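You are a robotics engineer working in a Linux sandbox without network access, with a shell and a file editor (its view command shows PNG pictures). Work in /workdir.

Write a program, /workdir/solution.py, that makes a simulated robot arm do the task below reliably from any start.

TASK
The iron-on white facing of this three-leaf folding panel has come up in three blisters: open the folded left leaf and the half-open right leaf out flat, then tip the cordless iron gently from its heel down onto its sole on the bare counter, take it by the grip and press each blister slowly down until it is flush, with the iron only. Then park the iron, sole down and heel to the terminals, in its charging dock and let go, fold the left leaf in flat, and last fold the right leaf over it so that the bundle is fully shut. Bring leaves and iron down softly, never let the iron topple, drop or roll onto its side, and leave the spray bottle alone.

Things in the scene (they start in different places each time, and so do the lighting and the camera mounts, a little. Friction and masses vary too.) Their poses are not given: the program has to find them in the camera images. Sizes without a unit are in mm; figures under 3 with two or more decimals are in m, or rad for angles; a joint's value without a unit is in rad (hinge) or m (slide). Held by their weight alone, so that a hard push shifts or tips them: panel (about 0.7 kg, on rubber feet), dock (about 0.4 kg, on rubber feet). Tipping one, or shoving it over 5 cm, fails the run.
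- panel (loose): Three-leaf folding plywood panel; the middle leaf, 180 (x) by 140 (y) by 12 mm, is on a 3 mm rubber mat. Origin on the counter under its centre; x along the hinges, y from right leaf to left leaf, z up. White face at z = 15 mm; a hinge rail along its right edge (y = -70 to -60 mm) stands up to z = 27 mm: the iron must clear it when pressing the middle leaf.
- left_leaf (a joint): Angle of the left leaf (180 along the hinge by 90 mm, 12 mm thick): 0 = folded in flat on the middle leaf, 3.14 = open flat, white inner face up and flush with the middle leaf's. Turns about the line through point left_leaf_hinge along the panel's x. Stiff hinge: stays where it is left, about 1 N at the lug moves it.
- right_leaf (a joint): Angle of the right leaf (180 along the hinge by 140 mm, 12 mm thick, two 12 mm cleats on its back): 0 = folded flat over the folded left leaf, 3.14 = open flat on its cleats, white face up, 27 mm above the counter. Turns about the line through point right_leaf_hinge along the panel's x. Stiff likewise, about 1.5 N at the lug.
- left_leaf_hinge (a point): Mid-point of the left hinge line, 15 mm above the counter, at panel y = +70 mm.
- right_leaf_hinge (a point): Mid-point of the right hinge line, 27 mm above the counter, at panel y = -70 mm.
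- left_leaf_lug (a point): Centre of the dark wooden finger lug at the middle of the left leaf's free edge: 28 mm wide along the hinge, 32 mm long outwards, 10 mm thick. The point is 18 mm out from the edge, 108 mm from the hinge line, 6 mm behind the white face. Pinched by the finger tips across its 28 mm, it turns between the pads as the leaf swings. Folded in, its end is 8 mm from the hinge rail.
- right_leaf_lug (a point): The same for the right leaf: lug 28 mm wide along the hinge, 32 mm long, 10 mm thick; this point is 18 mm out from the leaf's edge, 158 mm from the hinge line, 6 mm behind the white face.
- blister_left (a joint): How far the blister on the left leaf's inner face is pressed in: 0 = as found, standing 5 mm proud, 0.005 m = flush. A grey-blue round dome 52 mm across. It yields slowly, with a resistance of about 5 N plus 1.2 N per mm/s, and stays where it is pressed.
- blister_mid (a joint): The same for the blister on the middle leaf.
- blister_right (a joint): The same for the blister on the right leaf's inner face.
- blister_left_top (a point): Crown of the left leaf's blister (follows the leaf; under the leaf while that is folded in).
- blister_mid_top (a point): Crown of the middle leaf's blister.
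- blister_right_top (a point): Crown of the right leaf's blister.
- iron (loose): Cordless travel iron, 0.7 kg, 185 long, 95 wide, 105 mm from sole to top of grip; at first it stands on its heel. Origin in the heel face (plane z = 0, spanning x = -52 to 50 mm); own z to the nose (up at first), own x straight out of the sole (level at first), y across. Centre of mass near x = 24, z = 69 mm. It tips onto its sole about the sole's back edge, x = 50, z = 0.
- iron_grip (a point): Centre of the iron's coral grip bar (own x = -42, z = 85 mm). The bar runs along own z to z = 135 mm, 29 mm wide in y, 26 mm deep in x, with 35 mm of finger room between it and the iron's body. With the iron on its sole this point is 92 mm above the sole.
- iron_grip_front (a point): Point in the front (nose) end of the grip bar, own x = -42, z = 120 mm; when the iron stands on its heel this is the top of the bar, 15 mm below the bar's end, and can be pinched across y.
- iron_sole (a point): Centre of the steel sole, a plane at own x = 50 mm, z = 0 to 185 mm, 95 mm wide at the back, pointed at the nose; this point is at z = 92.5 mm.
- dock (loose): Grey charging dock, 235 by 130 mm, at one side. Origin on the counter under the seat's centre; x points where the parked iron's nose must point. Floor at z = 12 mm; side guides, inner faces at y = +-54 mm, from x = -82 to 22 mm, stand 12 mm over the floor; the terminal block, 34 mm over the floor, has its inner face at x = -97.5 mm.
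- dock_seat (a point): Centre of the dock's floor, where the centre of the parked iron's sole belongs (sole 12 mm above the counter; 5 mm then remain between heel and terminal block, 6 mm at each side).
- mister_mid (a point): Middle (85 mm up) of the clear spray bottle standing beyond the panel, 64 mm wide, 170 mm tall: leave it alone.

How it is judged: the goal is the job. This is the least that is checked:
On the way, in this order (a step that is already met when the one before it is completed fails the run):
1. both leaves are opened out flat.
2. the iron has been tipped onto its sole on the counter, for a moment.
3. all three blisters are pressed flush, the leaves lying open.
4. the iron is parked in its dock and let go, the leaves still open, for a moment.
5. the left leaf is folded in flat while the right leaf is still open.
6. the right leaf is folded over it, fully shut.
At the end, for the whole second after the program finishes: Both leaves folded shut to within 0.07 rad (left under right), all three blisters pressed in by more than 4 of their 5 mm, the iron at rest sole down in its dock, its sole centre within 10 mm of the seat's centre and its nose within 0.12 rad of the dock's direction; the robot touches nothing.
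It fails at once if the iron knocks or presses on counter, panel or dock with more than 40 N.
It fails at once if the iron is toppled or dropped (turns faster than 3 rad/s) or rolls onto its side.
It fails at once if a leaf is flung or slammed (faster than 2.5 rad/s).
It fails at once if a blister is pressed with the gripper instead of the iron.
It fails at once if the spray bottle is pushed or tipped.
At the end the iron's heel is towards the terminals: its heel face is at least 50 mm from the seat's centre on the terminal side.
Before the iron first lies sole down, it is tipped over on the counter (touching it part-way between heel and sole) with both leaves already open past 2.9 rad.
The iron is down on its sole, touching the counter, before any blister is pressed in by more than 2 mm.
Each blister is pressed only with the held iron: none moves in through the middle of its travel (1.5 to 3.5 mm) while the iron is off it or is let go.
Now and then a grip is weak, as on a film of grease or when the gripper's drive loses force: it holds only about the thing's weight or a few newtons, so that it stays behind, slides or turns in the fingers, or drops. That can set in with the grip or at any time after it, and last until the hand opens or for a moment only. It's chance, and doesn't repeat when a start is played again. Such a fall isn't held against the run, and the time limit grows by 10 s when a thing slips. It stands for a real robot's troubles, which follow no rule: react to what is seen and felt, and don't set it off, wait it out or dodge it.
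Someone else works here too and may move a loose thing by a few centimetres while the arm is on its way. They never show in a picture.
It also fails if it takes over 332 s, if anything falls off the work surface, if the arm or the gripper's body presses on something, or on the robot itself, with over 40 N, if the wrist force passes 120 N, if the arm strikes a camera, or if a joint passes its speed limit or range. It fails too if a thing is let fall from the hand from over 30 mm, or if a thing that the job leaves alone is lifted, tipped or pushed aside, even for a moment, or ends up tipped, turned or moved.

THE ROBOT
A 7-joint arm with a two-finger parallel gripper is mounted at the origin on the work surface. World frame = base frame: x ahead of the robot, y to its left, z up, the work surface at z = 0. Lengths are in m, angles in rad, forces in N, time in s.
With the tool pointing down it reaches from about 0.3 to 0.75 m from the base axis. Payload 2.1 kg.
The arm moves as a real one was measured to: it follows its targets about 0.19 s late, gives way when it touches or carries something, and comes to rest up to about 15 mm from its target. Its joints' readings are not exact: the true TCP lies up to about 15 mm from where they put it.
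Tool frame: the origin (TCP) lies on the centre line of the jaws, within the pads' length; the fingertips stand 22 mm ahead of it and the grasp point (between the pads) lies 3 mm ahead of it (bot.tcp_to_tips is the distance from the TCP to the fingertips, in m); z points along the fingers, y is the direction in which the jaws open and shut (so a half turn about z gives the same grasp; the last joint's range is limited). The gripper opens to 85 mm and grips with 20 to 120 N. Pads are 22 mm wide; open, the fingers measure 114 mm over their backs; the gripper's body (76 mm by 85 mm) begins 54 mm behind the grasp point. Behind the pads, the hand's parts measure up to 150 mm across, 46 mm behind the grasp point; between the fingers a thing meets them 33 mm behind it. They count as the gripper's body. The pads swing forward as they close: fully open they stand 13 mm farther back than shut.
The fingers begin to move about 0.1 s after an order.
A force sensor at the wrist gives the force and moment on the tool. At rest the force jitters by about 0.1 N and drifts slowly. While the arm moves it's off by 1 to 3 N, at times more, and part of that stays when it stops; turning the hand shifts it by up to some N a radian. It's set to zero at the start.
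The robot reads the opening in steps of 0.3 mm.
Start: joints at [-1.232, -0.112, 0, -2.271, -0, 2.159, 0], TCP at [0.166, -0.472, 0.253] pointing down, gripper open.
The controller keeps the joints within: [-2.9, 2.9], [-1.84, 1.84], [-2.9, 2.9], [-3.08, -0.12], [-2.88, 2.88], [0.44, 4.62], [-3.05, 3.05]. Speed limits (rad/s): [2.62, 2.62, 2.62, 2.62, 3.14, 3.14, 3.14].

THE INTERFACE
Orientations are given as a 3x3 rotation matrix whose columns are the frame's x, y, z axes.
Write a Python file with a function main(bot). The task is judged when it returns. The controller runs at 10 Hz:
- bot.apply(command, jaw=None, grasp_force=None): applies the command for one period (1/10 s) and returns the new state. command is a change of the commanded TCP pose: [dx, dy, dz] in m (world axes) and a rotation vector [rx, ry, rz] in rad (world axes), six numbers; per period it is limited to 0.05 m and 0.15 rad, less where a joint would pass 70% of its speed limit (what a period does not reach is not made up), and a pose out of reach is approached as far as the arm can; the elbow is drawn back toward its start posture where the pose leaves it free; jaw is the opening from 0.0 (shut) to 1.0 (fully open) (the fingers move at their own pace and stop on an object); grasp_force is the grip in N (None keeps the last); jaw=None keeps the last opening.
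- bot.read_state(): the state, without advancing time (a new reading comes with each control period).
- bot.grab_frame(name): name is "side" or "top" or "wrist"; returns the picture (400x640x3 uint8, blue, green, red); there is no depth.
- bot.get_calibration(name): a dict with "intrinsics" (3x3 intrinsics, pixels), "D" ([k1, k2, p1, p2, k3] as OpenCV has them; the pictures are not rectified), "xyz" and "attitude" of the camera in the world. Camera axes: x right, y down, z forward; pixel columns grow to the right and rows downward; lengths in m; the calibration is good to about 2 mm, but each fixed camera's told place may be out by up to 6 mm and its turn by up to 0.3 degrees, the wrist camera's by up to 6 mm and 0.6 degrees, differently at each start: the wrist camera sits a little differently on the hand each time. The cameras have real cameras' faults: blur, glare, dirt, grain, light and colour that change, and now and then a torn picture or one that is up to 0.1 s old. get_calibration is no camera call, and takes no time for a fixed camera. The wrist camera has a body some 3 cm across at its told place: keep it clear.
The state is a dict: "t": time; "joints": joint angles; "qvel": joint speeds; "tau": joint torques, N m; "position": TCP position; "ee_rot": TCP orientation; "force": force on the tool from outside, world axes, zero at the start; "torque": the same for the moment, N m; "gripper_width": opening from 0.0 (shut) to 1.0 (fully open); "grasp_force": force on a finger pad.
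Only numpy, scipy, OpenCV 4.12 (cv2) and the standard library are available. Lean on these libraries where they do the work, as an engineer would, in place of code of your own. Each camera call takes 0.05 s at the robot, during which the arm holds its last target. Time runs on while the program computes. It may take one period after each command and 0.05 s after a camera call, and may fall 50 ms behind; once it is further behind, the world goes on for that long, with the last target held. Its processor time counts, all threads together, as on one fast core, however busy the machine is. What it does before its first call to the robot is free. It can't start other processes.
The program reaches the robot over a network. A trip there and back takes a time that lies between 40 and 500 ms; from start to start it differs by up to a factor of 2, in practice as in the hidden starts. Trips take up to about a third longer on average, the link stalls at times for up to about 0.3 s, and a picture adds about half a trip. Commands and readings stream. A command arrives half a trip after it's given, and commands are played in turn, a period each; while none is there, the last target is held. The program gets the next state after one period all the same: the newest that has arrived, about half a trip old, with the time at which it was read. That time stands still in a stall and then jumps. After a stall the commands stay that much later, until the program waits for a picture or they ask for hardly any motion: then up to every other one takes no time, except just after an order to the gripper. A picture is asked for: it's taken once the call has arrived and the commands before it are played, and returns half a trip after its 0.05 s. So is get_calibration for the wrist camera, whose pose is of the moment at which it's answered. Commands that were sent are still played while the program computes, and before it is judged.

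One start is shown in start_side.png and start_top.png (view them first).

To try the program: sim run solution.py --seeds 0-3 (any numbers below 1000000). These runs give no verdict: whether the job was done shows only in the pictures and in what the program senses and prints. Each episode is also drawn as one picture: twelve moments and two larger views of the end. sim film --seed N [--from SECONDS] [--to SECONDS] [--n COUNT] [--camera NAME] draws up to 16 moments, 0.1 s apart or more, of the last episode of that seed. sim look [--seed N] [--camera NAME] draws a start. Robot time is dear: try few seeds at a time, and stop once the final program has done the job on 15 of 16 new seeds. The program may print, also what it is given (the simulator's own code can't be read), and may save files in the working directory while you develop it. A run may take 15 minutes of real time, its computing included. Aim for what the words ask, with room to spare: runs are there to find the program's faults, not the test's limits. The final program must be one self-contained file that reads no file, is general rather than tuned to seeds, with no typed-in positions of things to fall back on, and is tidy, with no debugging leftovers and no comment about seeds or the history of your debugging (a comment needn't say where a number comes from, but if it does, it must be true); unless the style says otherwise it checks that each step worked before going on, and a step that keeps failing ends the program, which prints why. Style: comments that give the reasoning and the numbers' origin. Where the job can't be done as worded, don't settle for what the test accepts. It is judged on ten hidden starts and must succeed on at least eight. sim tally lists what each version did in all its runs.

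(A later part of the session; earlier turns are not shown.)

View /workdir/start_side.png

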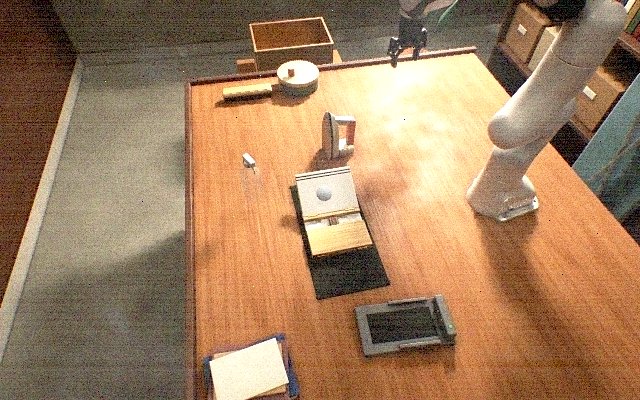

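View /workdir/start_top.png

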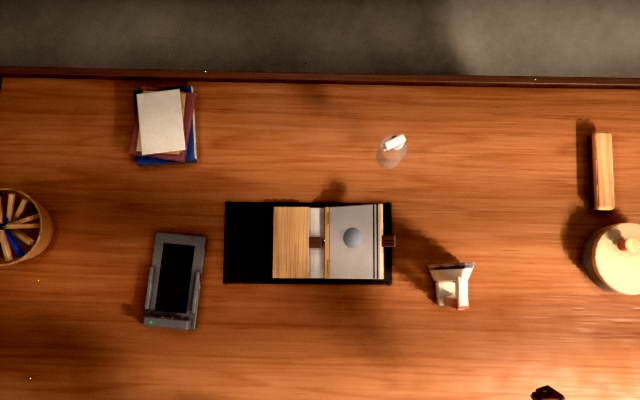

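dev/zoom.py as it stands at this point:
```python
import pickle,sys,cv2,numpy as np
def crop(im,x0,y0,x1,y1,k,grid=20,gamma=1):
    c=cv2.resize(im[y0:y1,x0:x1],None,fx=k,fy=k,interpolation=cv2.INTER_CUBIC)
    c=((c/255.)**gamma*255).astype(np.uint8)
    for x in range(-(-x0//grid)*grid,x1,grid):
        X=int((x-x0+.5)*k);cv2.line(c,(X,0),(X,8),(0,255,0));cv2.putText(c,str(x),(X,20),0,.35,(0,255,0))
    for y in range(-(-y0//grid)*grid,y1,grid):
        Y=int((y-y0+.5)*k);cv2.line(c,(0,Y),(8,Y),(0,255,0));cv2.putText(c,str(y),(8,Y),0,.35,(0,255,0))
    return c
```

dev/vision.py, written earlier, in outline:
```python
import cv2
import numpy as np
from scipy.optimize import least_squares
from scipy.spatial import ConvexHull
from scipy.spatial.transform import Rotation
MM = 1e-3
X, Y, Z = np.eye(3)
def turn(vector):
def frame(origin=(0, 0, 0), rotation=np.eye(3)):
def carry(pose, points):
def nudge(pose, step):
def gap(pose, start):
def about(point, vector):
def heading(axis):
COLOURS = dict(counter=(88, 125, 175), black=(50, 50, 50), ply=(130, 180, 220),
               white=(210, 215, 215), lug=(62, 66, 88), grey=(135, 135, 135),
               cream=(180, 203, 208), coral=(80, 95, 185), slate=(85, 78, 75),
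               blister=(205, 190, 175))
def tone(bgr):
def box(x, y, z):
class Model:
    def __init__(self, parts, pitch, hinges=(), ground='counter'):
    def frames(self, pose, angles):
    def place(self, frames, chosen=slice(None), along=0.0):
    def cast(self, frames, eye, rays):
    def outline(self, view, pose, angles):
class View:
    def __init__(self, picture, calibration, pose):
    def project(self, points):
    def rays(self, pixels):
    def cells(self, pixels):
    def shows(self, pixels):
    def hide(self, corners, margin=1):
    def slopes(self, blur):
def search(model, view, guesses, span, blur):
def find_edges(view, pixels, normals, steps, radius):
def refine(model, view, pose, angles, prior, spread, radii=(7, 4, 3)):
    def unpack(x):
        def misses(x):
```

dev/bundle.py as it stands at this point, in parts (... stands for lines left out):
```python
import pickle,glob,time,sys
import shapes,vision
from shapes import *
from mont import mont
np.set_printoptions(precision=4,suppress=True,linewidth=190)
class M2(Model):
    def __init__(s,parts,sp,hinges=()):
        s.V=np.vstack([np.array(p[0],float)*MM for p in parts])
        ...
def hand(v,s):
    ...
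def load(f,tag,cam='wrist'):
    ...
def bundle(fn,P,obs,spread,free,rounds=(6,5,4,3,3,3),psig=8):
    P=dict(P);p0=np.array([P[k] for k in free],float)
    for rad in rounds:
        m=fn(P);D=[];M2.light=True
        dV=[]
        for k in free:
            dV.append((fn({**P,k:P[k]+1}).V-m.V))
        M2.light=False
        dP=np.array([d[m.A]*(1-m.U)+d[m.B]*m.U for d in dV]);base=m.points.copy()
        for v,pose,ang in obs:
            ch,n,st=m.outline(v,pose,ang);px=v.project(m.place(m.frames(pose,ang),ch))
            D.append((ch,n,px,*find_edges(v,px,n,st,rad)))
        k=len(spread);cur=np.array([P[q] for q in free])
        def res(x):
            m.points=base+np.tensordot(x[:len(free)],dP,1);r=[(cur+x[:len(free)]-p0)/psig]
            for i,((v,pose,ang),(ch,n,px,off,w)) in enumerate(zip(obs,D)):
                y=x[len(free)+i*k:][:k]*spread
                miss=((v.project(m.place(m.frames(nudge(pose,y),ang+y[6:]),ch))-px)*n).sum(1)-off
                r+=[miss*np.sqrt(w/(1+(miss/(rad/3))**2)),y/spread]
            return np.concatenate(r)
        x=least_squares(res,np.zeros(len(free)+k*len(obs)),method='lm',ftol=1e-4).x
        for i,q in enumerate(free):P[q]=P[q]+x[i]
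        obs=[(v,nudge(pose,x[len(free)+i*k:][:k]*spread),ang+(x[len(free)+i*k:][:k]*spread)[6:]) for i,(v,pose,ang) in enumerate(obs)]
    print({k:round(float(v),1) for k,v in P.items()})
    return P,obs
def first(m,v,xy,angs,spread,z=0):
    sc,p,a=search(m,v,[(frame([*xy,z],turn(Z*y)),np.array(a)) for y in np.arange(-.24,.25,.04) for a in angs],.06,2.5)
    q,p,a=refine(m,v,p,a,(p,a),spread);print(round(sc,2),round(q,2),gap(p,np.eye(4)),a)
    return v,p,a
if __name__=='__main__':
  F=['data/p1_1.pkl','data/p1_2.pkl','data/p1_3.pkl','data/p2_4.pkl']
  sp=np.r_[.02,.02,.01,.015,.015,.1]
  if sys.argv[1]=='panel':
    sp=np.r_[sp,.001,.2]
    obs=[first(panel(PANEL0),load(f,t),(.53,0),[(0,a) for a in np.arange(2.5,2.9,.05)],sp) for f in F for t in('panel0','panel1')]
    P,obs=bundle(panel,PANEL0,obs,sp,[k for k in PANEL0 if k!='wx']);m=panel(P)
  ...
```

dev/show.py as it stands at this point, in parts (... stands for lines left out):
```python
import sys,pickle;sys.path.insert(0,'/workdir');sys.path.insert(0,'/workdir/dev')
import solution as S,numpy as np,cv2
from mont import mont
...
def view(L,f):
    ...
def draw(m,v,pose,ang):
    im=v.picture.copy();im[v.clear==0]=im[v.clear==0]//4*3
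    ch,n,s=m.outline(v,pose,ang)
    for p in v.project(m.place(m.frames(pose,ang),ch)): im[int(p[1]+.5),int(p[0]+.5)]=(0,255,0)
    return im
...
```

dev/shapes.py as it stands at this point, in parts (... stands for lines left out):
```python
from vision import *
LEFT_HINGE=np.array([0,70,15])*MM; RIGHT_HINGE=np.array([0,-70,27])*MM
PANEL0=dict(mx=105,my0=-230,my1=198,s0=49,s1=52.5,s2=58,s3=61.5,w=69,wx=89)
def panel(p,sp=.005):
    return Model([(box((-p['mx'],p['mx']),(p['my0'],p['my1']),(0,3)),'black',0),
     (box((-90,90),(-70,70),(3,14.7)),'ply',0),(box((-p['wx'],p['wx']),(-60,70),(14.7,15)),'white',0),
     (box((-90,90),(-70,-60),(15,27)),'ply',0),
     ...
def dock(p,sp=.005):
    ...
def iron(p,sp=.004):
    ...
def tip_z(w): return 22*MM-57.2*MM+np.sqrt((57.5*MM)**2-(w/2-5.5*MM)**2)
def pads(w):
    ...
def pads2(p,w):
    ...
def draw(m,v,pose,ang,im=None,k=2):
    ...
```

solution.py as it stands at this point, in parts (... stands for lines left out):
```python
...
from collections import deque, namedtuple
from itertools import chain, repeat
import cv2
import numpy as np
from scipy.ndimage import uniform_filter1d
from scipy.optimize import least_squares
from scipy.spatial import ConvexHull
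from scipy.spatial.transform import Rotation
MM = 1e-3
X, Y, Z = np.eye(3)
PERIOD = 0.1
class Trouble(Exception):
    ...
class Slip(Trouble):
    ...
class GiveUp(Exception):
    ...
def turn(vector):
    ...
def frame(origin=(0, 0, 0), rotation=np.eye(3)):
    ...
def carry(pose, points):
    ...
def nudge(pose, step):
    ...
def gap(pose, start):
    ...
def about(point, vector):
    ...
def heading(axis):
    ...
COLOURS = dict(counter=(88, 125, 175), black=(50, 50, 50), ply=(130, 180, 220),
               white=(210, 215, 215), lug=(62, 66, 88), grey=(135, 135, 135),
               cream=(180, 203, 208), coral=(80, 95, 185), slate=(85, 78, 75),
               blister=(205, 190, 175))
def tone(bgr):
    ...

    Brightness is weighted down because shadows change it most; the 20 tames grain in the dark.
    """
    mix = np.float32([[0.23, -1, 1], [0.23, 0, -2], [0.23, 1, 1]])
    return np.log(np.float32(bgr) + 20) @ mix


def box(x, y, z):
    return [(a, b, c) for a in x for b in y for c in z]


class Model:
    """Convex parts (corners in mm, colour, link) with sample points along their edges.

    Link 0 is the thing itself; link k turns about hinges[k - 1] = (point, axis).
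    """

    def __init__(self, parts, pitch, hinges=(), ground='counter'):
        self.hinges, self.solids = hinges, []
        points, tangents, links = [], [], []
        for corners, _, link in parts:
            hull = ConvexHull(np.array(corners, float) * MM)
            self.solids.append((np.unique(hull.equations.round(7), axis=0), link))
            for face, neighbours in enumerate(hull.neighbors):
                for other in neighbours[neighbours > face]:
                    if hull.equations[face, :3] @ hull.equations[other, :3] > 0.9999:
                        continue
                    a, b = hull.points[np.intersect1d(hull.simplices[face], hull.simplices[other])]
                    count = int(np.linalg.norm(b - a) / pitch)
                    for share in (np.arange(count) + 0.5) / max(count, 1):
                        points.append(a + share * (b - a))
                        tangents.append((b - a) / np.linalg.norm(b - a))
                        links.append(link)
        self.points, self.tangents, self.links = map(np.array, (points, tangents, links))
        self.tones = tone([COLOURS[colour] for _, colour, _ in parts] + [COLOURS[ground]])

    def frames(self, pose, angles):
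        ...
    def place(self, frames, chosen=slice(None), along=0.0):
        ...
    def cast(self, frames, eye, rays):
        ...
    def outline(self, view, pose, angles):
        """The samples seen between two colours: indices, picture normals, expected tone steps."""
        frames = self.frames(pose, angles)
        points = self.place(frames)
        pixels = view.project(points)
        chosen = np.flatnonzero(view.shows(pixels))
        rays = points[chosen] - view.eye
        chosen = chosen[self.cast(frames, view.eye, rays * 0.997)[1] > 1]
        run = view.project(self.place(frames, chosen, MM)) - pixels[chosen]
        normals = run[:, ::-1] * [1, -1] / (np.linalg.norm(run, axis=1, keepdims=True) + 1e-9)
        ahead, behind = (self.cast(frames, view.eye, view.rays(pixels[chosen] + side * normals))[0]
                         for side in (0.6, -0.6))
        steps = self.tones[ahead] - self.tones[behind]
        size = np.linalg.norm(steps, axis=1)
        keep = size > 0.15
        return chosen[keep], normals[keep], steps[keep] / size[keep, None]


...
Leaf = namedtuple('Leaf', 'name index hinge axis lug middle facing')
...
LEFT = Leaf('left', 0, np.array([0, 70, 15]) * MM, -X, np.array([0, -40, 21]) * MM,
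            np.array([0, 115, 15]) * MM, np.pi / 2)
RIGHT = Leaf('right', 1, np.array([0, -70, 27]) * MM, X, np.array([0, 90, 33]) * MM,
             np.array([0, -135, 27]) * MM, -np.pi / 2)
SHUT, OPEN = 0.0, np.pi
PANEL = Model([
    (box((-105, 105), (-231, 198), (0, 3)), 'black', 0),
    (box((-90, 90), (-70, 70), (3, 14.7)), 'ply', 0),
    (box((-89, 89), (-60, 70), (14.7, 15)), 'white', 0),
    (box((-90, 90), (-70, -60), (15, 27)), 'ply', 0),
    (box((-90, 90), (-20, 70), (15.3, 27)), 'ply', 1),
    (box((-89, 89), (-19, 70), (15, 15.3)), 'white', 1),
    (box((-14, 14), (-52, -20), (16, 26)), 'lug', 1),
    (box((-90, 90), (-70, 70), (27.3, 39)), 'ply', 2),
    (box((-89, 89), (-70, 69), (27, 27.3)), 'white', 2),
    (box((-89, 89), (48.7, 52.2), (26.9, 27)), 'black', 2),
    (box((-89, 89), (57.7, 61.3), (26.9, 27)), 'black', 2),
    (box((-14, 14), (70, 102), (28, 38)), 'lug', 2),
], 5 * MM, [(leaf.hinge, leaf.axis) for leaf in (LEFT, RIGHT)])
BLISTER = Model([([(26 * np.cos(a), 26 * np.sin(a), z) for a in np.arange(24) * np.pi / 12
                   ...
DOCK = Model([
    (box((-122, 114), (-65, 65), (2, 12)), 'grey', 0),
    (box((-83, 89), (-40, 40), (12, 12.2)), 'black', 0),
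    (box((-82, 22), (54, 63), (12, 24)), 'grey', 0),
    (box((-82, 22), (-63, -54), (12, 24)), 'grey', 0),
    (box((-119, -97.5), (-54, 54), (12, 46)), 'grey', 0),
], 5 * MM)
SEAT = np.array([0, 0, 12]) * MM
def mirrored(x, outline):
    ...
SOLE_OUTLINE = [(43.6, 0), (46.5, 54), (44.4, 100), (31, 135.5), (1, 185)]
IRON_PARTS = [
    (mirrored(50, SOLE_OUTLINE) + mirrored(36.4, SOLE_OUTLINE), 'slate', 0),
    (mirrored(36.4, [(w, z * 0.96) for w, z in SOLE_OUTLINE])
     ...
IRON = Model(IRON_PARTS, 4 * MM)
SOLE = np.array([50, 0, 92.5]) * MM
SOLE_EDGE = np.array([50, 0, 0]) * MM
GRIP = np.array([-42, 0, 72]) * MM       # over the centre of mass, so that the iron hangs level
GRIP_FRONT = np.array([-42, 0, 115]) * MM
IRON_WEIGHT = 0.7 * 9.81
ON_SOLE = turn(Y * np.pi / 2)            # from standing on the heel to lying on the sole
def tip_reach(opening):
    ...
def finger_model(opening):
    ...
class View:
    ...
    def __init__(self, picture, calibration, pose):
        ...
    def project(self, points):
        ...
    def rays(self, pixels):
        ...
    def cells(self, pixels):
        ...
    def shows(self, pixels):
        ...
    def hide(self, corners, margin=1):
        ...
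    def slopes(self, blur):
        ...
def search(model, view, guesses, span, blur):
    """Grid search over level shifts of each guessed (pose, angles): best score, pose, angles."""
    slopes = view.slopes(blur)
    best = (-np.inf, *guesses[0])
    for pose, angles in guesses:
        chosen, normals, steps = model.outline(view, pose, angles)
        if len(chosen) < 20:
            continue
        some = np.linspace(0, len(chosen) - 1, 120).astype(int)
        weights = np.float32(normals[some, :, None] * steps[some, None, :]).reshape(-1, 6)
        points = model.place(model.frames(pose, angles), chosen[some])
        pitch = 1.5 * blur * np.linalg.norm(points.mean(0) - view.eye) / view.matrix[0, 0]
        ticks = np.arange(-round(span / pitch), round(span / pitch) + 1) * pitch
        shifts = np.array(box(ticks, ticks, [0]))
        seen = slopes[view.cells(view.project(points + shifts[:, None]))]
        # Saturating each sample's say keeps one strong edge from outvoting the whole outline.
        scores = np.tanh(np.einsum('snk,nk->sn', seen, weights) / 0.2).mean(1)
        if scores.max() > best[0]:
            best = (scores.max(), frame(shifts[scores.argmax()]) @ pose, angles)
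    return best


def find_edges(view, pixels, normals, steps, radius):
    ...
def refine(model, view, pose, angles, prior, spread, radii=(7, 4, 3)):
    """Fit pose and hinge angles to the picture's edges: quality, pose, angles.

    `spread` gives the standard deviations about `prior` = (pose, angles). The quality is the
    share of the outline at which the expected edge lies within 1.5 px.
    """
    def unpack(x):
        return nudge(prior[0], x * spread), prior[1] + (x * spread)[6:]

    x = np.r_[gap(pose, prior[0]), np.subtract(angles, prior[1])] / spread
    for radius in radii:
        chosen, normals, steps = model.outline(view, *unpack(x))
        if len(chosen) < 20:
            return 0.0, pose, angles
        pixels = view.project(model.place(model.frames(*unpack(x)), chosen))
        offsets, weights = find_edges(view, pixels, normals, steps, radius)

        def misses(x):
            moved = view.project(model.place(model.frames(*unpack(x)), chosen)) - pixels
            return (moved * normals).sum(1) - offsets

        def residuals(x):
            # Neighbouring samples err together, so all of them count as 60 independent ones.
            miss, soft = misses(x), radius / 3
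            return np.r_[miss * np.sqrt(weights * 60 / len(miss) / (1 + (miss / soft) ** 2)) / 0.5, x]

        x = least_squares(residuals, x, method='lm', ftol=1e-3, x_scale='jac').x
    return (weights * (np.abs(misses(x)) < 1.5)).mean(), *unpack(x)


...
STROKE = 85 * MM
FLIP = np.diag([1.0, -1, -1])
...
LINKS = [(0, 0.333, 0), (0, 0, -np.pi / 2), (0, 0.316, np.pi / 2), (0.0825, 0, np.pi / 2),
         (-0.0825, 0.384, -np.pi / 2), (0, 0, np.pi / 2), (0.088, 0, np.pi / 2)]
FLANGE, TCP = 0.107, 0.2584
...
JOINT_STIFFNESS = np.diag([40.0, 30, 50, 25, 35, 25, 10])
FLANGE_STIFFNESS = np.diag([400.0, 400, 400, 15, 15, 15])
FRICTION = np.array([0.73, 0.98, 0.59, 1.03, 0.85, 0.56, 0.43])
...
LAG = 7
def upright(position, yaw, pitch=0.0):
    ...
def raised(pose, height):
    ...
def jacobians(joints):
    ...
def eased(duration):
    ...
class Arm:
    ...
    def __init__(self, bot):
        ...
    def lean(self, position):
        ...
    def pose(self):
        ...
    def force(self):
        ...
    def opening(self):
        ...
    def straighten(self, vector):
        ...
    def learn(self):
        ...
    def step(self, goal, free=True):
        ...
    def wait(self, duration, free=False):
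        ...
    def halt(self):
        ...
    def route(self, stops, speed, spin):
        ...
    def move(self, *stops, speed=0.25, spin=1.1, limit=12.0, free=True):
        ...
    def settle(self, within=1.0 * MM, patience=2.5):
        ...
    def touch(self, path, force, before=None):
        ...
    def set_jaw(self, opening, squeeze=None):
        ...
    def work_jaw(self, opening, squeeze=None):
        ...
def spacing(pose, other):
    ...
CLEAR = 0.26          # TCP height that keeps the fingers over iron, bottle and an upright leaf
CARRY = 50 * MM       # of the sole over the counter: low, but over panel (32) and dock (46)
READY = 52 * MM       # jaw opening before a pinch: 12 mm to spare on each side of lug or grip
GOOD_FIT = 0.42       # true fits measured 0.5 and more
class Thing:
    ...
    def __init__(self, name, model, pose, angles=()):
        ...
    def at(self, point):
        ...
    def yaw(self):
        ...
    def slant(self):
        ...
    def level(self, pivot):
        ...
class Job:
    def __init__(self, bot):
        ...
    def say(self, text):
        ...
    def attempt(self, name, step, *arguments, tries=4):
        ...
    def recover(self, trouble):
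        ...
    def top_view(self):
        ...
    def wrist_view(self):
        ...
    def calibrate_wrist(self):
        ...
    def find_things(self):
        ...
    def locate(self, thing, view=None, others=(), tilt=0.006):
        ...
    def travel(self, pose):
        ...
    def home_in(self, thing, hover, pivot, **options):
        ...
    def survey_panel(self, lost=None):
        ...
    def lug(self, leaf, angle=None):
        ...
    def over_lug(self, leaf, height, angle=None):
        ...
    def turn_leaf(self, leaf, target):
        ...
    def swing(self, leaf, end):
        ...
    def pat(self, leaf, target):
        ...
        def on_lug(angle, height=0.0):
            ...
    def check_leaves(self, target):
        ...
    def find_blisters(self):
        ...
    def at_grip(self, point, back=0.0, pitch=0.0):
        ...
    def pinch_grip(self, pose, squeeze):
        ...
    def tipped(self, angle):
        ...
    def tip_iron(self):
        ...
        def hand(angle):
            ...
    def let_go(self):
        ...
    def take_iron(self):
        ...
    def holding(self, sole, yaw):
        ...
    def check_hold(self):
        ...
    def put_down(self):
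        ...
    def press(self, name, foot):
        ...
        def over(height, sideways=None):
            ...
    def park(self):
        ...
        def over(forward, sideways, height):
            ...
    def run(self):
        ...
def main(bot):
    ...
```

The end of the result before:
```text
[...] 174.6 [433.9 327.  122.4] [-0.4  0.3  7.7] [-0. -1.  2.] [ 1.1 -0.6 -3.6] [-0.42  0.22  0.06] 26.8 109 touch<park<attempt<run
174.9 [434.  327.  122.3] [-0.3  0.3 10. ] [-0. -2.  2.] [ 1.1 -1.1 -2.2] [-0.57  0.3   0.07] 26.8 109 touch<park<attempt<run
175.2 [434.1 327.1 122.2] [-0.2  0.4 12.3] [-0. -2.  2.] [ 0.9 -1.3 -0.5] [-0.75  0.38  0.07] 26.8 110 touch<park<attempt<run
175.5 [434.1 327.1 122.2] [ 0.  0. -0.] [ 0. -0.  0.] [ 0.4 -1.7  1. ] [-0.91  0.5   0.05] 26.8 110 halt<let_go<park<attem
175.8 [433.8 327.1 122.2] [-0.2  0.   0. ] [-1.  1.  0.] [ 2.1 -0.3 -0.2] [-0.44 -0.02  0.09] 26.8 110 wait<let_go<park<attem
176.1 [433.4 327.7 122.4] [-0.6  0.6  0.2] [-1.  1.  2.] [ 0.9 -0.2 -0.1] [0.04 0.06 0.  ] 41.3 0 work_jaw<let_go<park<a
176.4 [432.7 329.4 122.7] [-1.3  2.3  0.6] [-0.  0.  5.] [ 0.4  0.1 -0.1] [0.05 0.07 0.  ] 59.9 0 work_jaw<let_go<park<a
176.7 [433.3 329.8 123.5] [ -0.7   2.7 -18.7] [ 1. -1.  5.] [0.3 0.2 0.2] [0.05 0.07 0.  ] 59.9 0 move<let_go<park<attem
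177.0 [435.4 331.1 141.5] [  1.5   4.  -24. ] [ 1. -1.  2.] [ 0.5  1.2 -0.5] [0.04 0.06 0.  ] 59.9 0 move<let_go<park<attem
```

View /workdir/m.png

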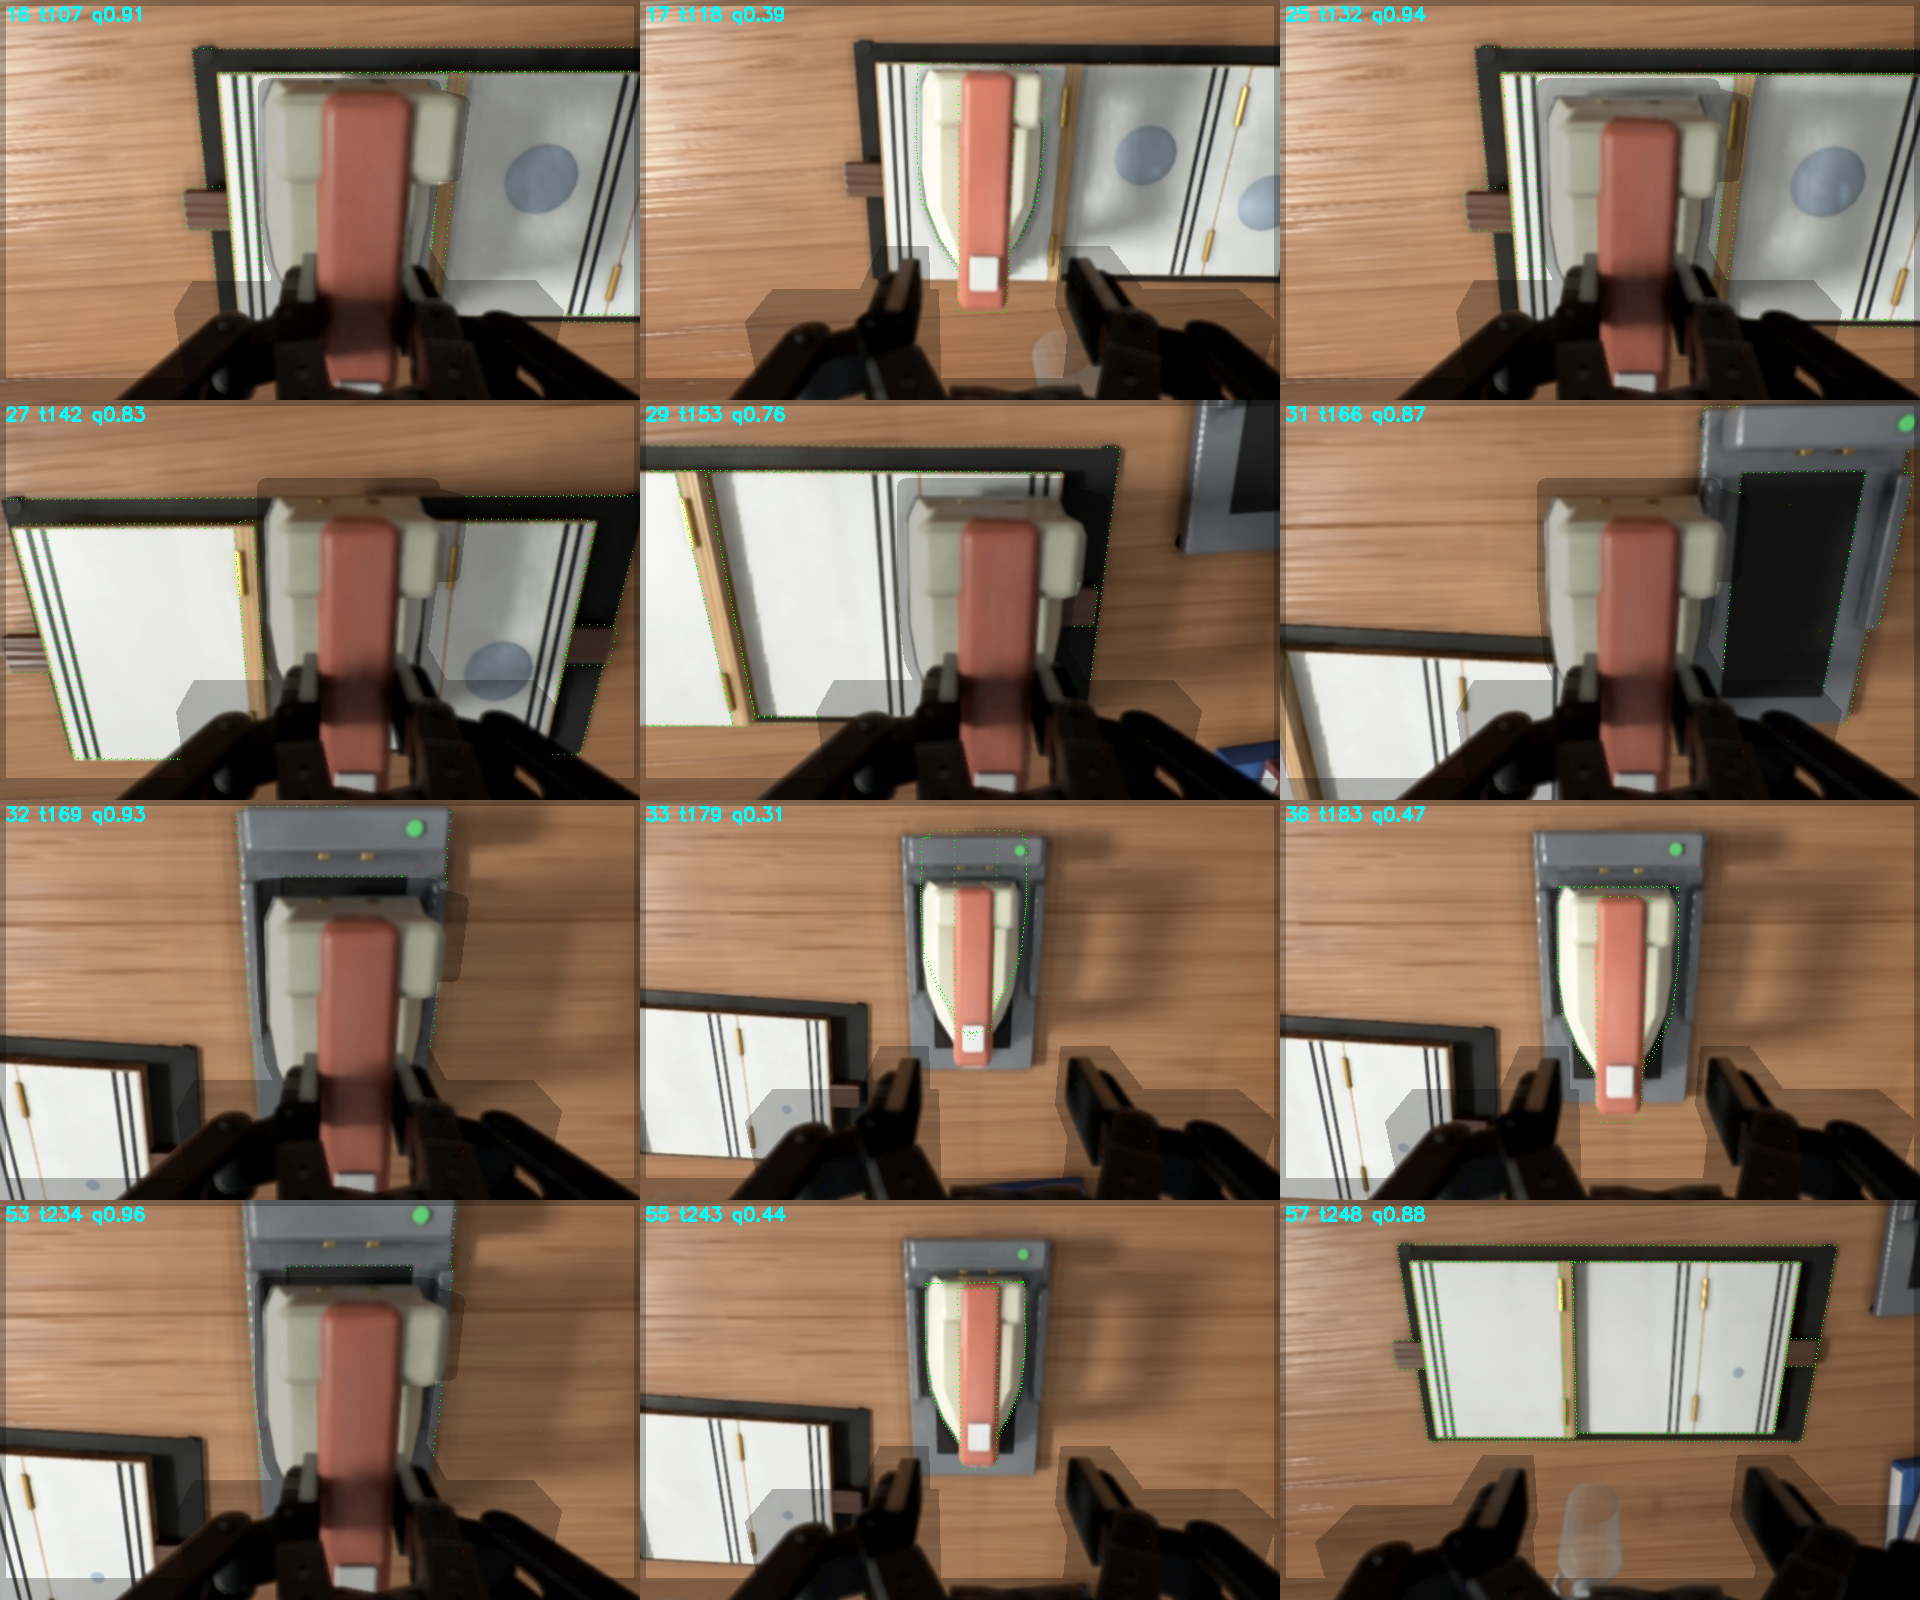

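```bash
cd /workdir; python3 -c "
import sys;sys.path.insert(0,'dev')
from zoom import *
from show import *
L=pickle.load(open('data/r_15010_743.pkl','rb'));F=L['fits']
cv2.imwrite('m.png',np.hstack([crop(view(L,F[13]).picture,255,55,415,335,3.2),crop(view(L,F[22]).picture,255,55,415,335,3.2),crop(view(L,F[38]).picture,245,55,465,335,3.2)]))
"
```

View /workdir/m.png

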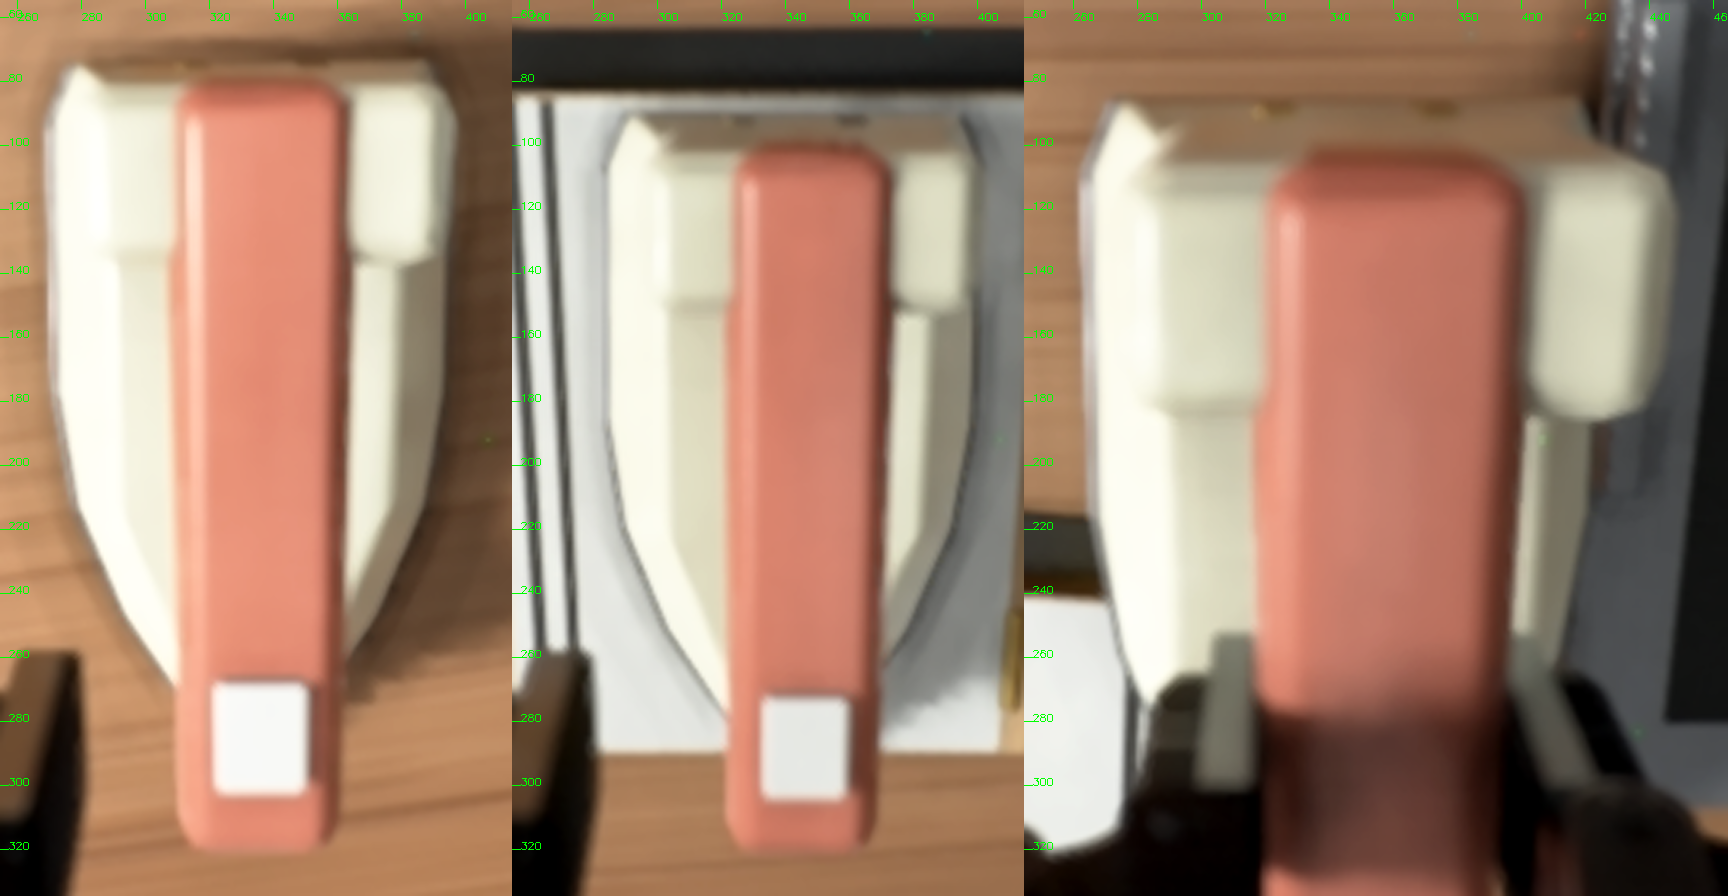

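```bash
cd /workdir; python3 - <<'E'
s=open('solution.py').read()
def rep(a,b,n=1):
    global s
    assert s.count(a)>=1,a
    s=s.replace(a,b)
rep('''def box(x, y, z):
    return [(a, b, c) for a in x for b in y for c in z]
''','''def box(x, y, z):
    return [(a, b, c) for a in x for b in y for c in z]


def bevelled(x, y, z, bevel):
    """A box with bevelled edges, which stands in for one with rounded edges."""
    outer = np.array([x, y, z], float)
    inner = outer + [bevel, -bevel]
    return [corner for axis in range(3)
            for corner in box(*np.where(np.arange(3)[:, None] == axis, outer, inner))]
''')
rep('''        """The samples seen between two colours: indices, picture normals, expected tone steps."""''','''        """The samples seen between two colours.

        Returns their indices, normals in the picture, expected tone steps and lengths in px.
        """''')
rep('''        run = view.project(self.place(frames, chosen, MM)) - pixels[chosen]
        normals = run[:, ::-1] * [1, -1] / (np.linalg.norm(run, axis=1, keepdims=True) + 1e-9)
''','''        run = view.project(self.place(frames, chosen, self.pitch)) - pixels[chosen]
        lengths = np.linalg.norm(run, axis=1) + 1e-9
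        normals = run[:, ::-1] * [1, -1] / lengths[:, None]
''')
rep("steps[keep] / size[keep, None]\n","steps[keep] / size[keep, None], lengths[keep]\n")
rep("self.hinges, self.solids = hinges, []","self.hinges, self.pitch, self.solids = hinges, pitch, []")
rep('''        chosen, normals, steps = model.outline(view, pose, angles)
        if len(chosen) < 20:
            continue
        some = np.linspace(0, len(chosen) - 1, 120).astype(int)
''','''        chosen, normals, steps, lengths = model.outline(view, pose, angles)
        if len(chosen) < 20:
            continue
        some = np.searchsorted(np.cumsum(lengths), (np.arange(150) + 0.5) / 150 * lengths.sum())
''')
rep('''        if scores.max() > best[0]:
            best = (scores.max(), frame(shifts[scores.argmax()]) @ pose, angles)
    return best
''','''        # Of two guesses that fit, the one that accounts for more edges is the true one.
        evidence = (scores.max() - 0.25) * lengths.sum()
        if evidence > most:
            most, best = evidence, (scores.max(), frame(shifts[scores.argmax()]) @ pose, angles)
    return best
''')
rep("    best = (-np.inf, *guesses[0])\n","    most, best = -np.inf, (0.0, *guesses[0])\n")
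rep("chosen, normals, steps = model.outline(view, *unpack(x))","chosen, normals, steps, lengths = model.outline(view, *unpack(x))")
rep("        offsets, weights = find_edges(view, pixels, normals, steps, radius)\n","        offsets, weights = find_edges(view, pixels, normals, steps, radius)\n        weights = weights * lengths / lengths.sum()\n")
rep("weights * 60 / len(miss) /","weights * 60 /")
rep("(weights * (np.abs(misses(x)) < 1.5)).mean()","weights @ (np.abs(misses(x)) < 1.5)")
open('solution.py','w').write(s)
E
sed -i 's/ch,n,s=m.outline/ch,n,s,_=m.outline/' dev/show.py dev/shapes.py
sed -i 's/^from vision import \*/import sys;sys.path.insert(0,"\/workdir")\nfrom solution import */' dev/shapes.py
sed -i 's/ch,n,st=m.outline(v,pose,ang);/ch,n,st,ln=m.outline(v,pose,ang);/; s/D.append((ch,n,px,\*find_edges(v,px,n,st,rad)))/o,w=find_edges(v,px,n,st,rad);D.append((ch,n,px,o,w*ln\/4))/; s/import shapes,vision/import shapes/' dev/bundle.py
cat > dev/b2.py <<'E'
from bundle import *
import show
P0=dict(w0=41,w0b=46,z0=10,w1=47,z1=54,w2=44.4,z2=100,w3=31,z3=135.5,sk=36.4,b=0.98,nb=178,t0=29,t1=26,tz=88,tn=150,hw=30,hz=23,hb=2,bz0=1,bz1=135,bw=14.5,bb=2,pw=11.5,pa=-49,paz=135.5,pb=12,pbz=151.5,pt=24.6,uw=8,u0=100,u1=122,ux=-58)
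def iron2(p):
    o=[(p['w0'],0),(p['w0b'],p['z0']),(p['w1'],p['z1']),(p['w2'],p['z2']),(p['w3'],p['z3']),(1,185)]
    ob=[(w*p['b'],z*p['nb']/185) for w,z in o]
    return M2([(mirrored(50,o)+mirrored(p['sk'],o),'slate',0),
      (mirrored(p['sk'],ob)+mirrored(6,[(p['t0'],0),(p['t1'],p['tz']),(1,p['tn'])]),'cream',0),
      (bevelled((-52,8),(-p['hw'],p['hw']),(0,p['hz']),p['hb']),'cream',0),
      (bevelled((-55,-29),(-p['bw'],p['bw']),(p['bz0'],p['bz1']),p['bb']),'coral',0),
      (box((p['ux'],-55),(-p['uw'],p['uw']),(p['u0'],p['u1'])),'white',0),
      ([(x,s*p['pw'],z-d) for x,z in((p['pa'],p['paz']),(p['pb'],p['pbz'])) for s in(-1,1) for d in(0,p['pt'])],'cream',0)],.003)
if __name__=='__main__':
  F=['data/p1_1.pkl','data/p1_2.pkl','data/p1_3.pkl','data/p2_4.pkl']
  sp=np.r_[.02,.02,.01,.01,.01,.1]
  O=pickle.load(open('data/iron.obs','rb'))
  obs=[(load(f,t),o[2],np.zeros(0)) for (f,t),o in zip([(f,t) for f in F[:3] for t in('iron0','iron1')]+[(F[3],'iron'+k) for k in'ABCD'],O)]
  L=pickle.load(open('data/r_15010_743.pkl','rb'));m=iron2(P0)
  for i,z in((10,0),(11,0),(12,.05),(13,.05),(17,.087),(22,.087),(36,.065),(44,.065),(49,.065),(55,.065)):
    f=L['fits'][i];v=show.view(L,f);th=Thing('',m,f['pose'].copy());th.level(th.pose[:3,3]);th.pose[2,3]=z
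    sc,p,a=search(m,v,[(th.pose,np.zeros(0))],.02,2);q,p,a=refine(m,v,p,a,(p,a),sp);print(i,sc,q,p[:3,3]);obs.append((v,p,a))
  P,obs=bundle(iron2,P0,obs,sp,[k for k in P0 if k not in('bz1','w1')],psig=2,rounds=(7,6,5,5,4,4,3,3,3));m=iron2(P)
  for v,p,a in obs:t=Thing('',m,p);print(p[:3,3]*1000,t.slant(),round(t.yaw,3),round(refine(m,v,p,a,(p,a),sp,(3,))[0],2))
  mont([draw(m,*obs[i],k=2.5)[80:930,560:1080] for i in (6,9,11,12,13,15,16,19)],4)
E
python3 dev/b2.py
```

View /workdir/m.png

```text
10 0.7610009 0.7323574792981444 [ 0.463 -0.338 -0.001]
11 0.5786237 0.5655586202920247 [ 0.463 -0.336  0.002]
12 0.7579728 0.7127549888215126 [ 0.512 -0.334  0.043]
13 0.65758747 0.613398445700322 [ 0.509 -0.339  0.049]
17 0.56490934 0.5929038405636117 [ 0.477 -0.12   0.081]
22 0.46155828 0.4874039321807111 [ 0.478 -0.12   0.083]
36 0.43096477 0.5576665714263902 [0.367 0.324 0.061]
44 0.45253122 0.5158525444574694 [0.364 0.325 0.06 ]
49 0.47201574 0.5607528644806635 [0.362 0.327 0.063]
55 0.4109369 0.5760604607599434 [0.363 0.326 0.056]
{'w0': 39.4, 'w0b': 44.7, 'z0': 10.2, 'w1': 47.0, 'z1': 61.6, 'w2': 44.1, 'z2': 101.6, 'w3': 32.3, 'z3': 134.3, 'sk': 36.6, 'b': 0.9, 'nb': 179.6, 't0': 29.1, 't1': 22.1, 'tz': 86.9, 'tn': 150.3, 'hw': 29.0, 'hz': 26.1, 'hb': 3.9, 'bz0': 3.2, 'bz1': 135.0, 'bw': 14.1, 'bb': 3.5, 'pw': 11.5, 'pa': -49.0, 'paz': 136.3, 'pb': 12.1, 'pbz': 152.3, 'pt': 23.7, 'uw': 7.9, 'u0': 100.1, 'u1': 119.1, 'ux': -58.5}
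[ 436.903 -344.424    6.697] [ 0.023  0.01  -0.   ] -0.172 0.6
[ 437.736 -342.951    7.054] [ 0.023  0.012 -0.   ] -0.172 0.55
[ 447.856 -376.282    6.493] [ 0.031  0.016 -0.   ] -0.035 0.76
[ 448.534 -374.825    5.259] [ 0.032  0.012 -0.   ] -0.028 0.66
[ 447.597 -336.001    7.048] [ 0.041  0.012 -0.   ] 0.104 0.62
[ 447.803 -333.888    9.122] [ 0.036  0.011 -0.   ] 0.101 0.57
[ 450.957 -345.641   -6.277] [ 0.02   0.005 -0.   ] -0.127 0.74
[ 453.425 -347.485    1.774] [ 0.03  0.01 -0.  ] -0.118 0.72
[ 456.313 -349.077    2.799] [ 0.028  0.005 -0.   ] -0.114 0.76
[ 466.961 -340.702    6.839] [ 0.059  0.025 -0.   ] -0.085 0.61
[ 456.264 -338.07     3.547] [-0.007 -0.012  0.   ] -0.117 0.76
[ 452.866 -335.651    2.695] [-0.012 -0.002  0.   ] -0.119 0.67
[ 508.926 -333.693   50.925] [-0.007  0.01   0.   ] -0.15 0.76
[ 507.881 -338.695   53.941] [ 0.001  0.025 -0.   ] -0.148 0.65
[ 477.807 -119.507   82.684] [-0.005  0.03   0.   ] -0.066 0.66
[ 476.62  -119.554   88.053] [-0.006 -0.001  0.   ] -0.066 0.57
[364.325 323.817  67.147] [ 0.005  0.025 -0.   ] 0.009 0.54
[360.524 324.798  66.306] [ 0.006  0.024 -0.   ] 0.011 0.57
[360.73  326.654  66.349] [ 0.004  0.026 -0.   ] 0.012 0.55
[358.184 325.675  67.044] [ 0.007  0.027 -0.   ] 0.003 0.52
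```

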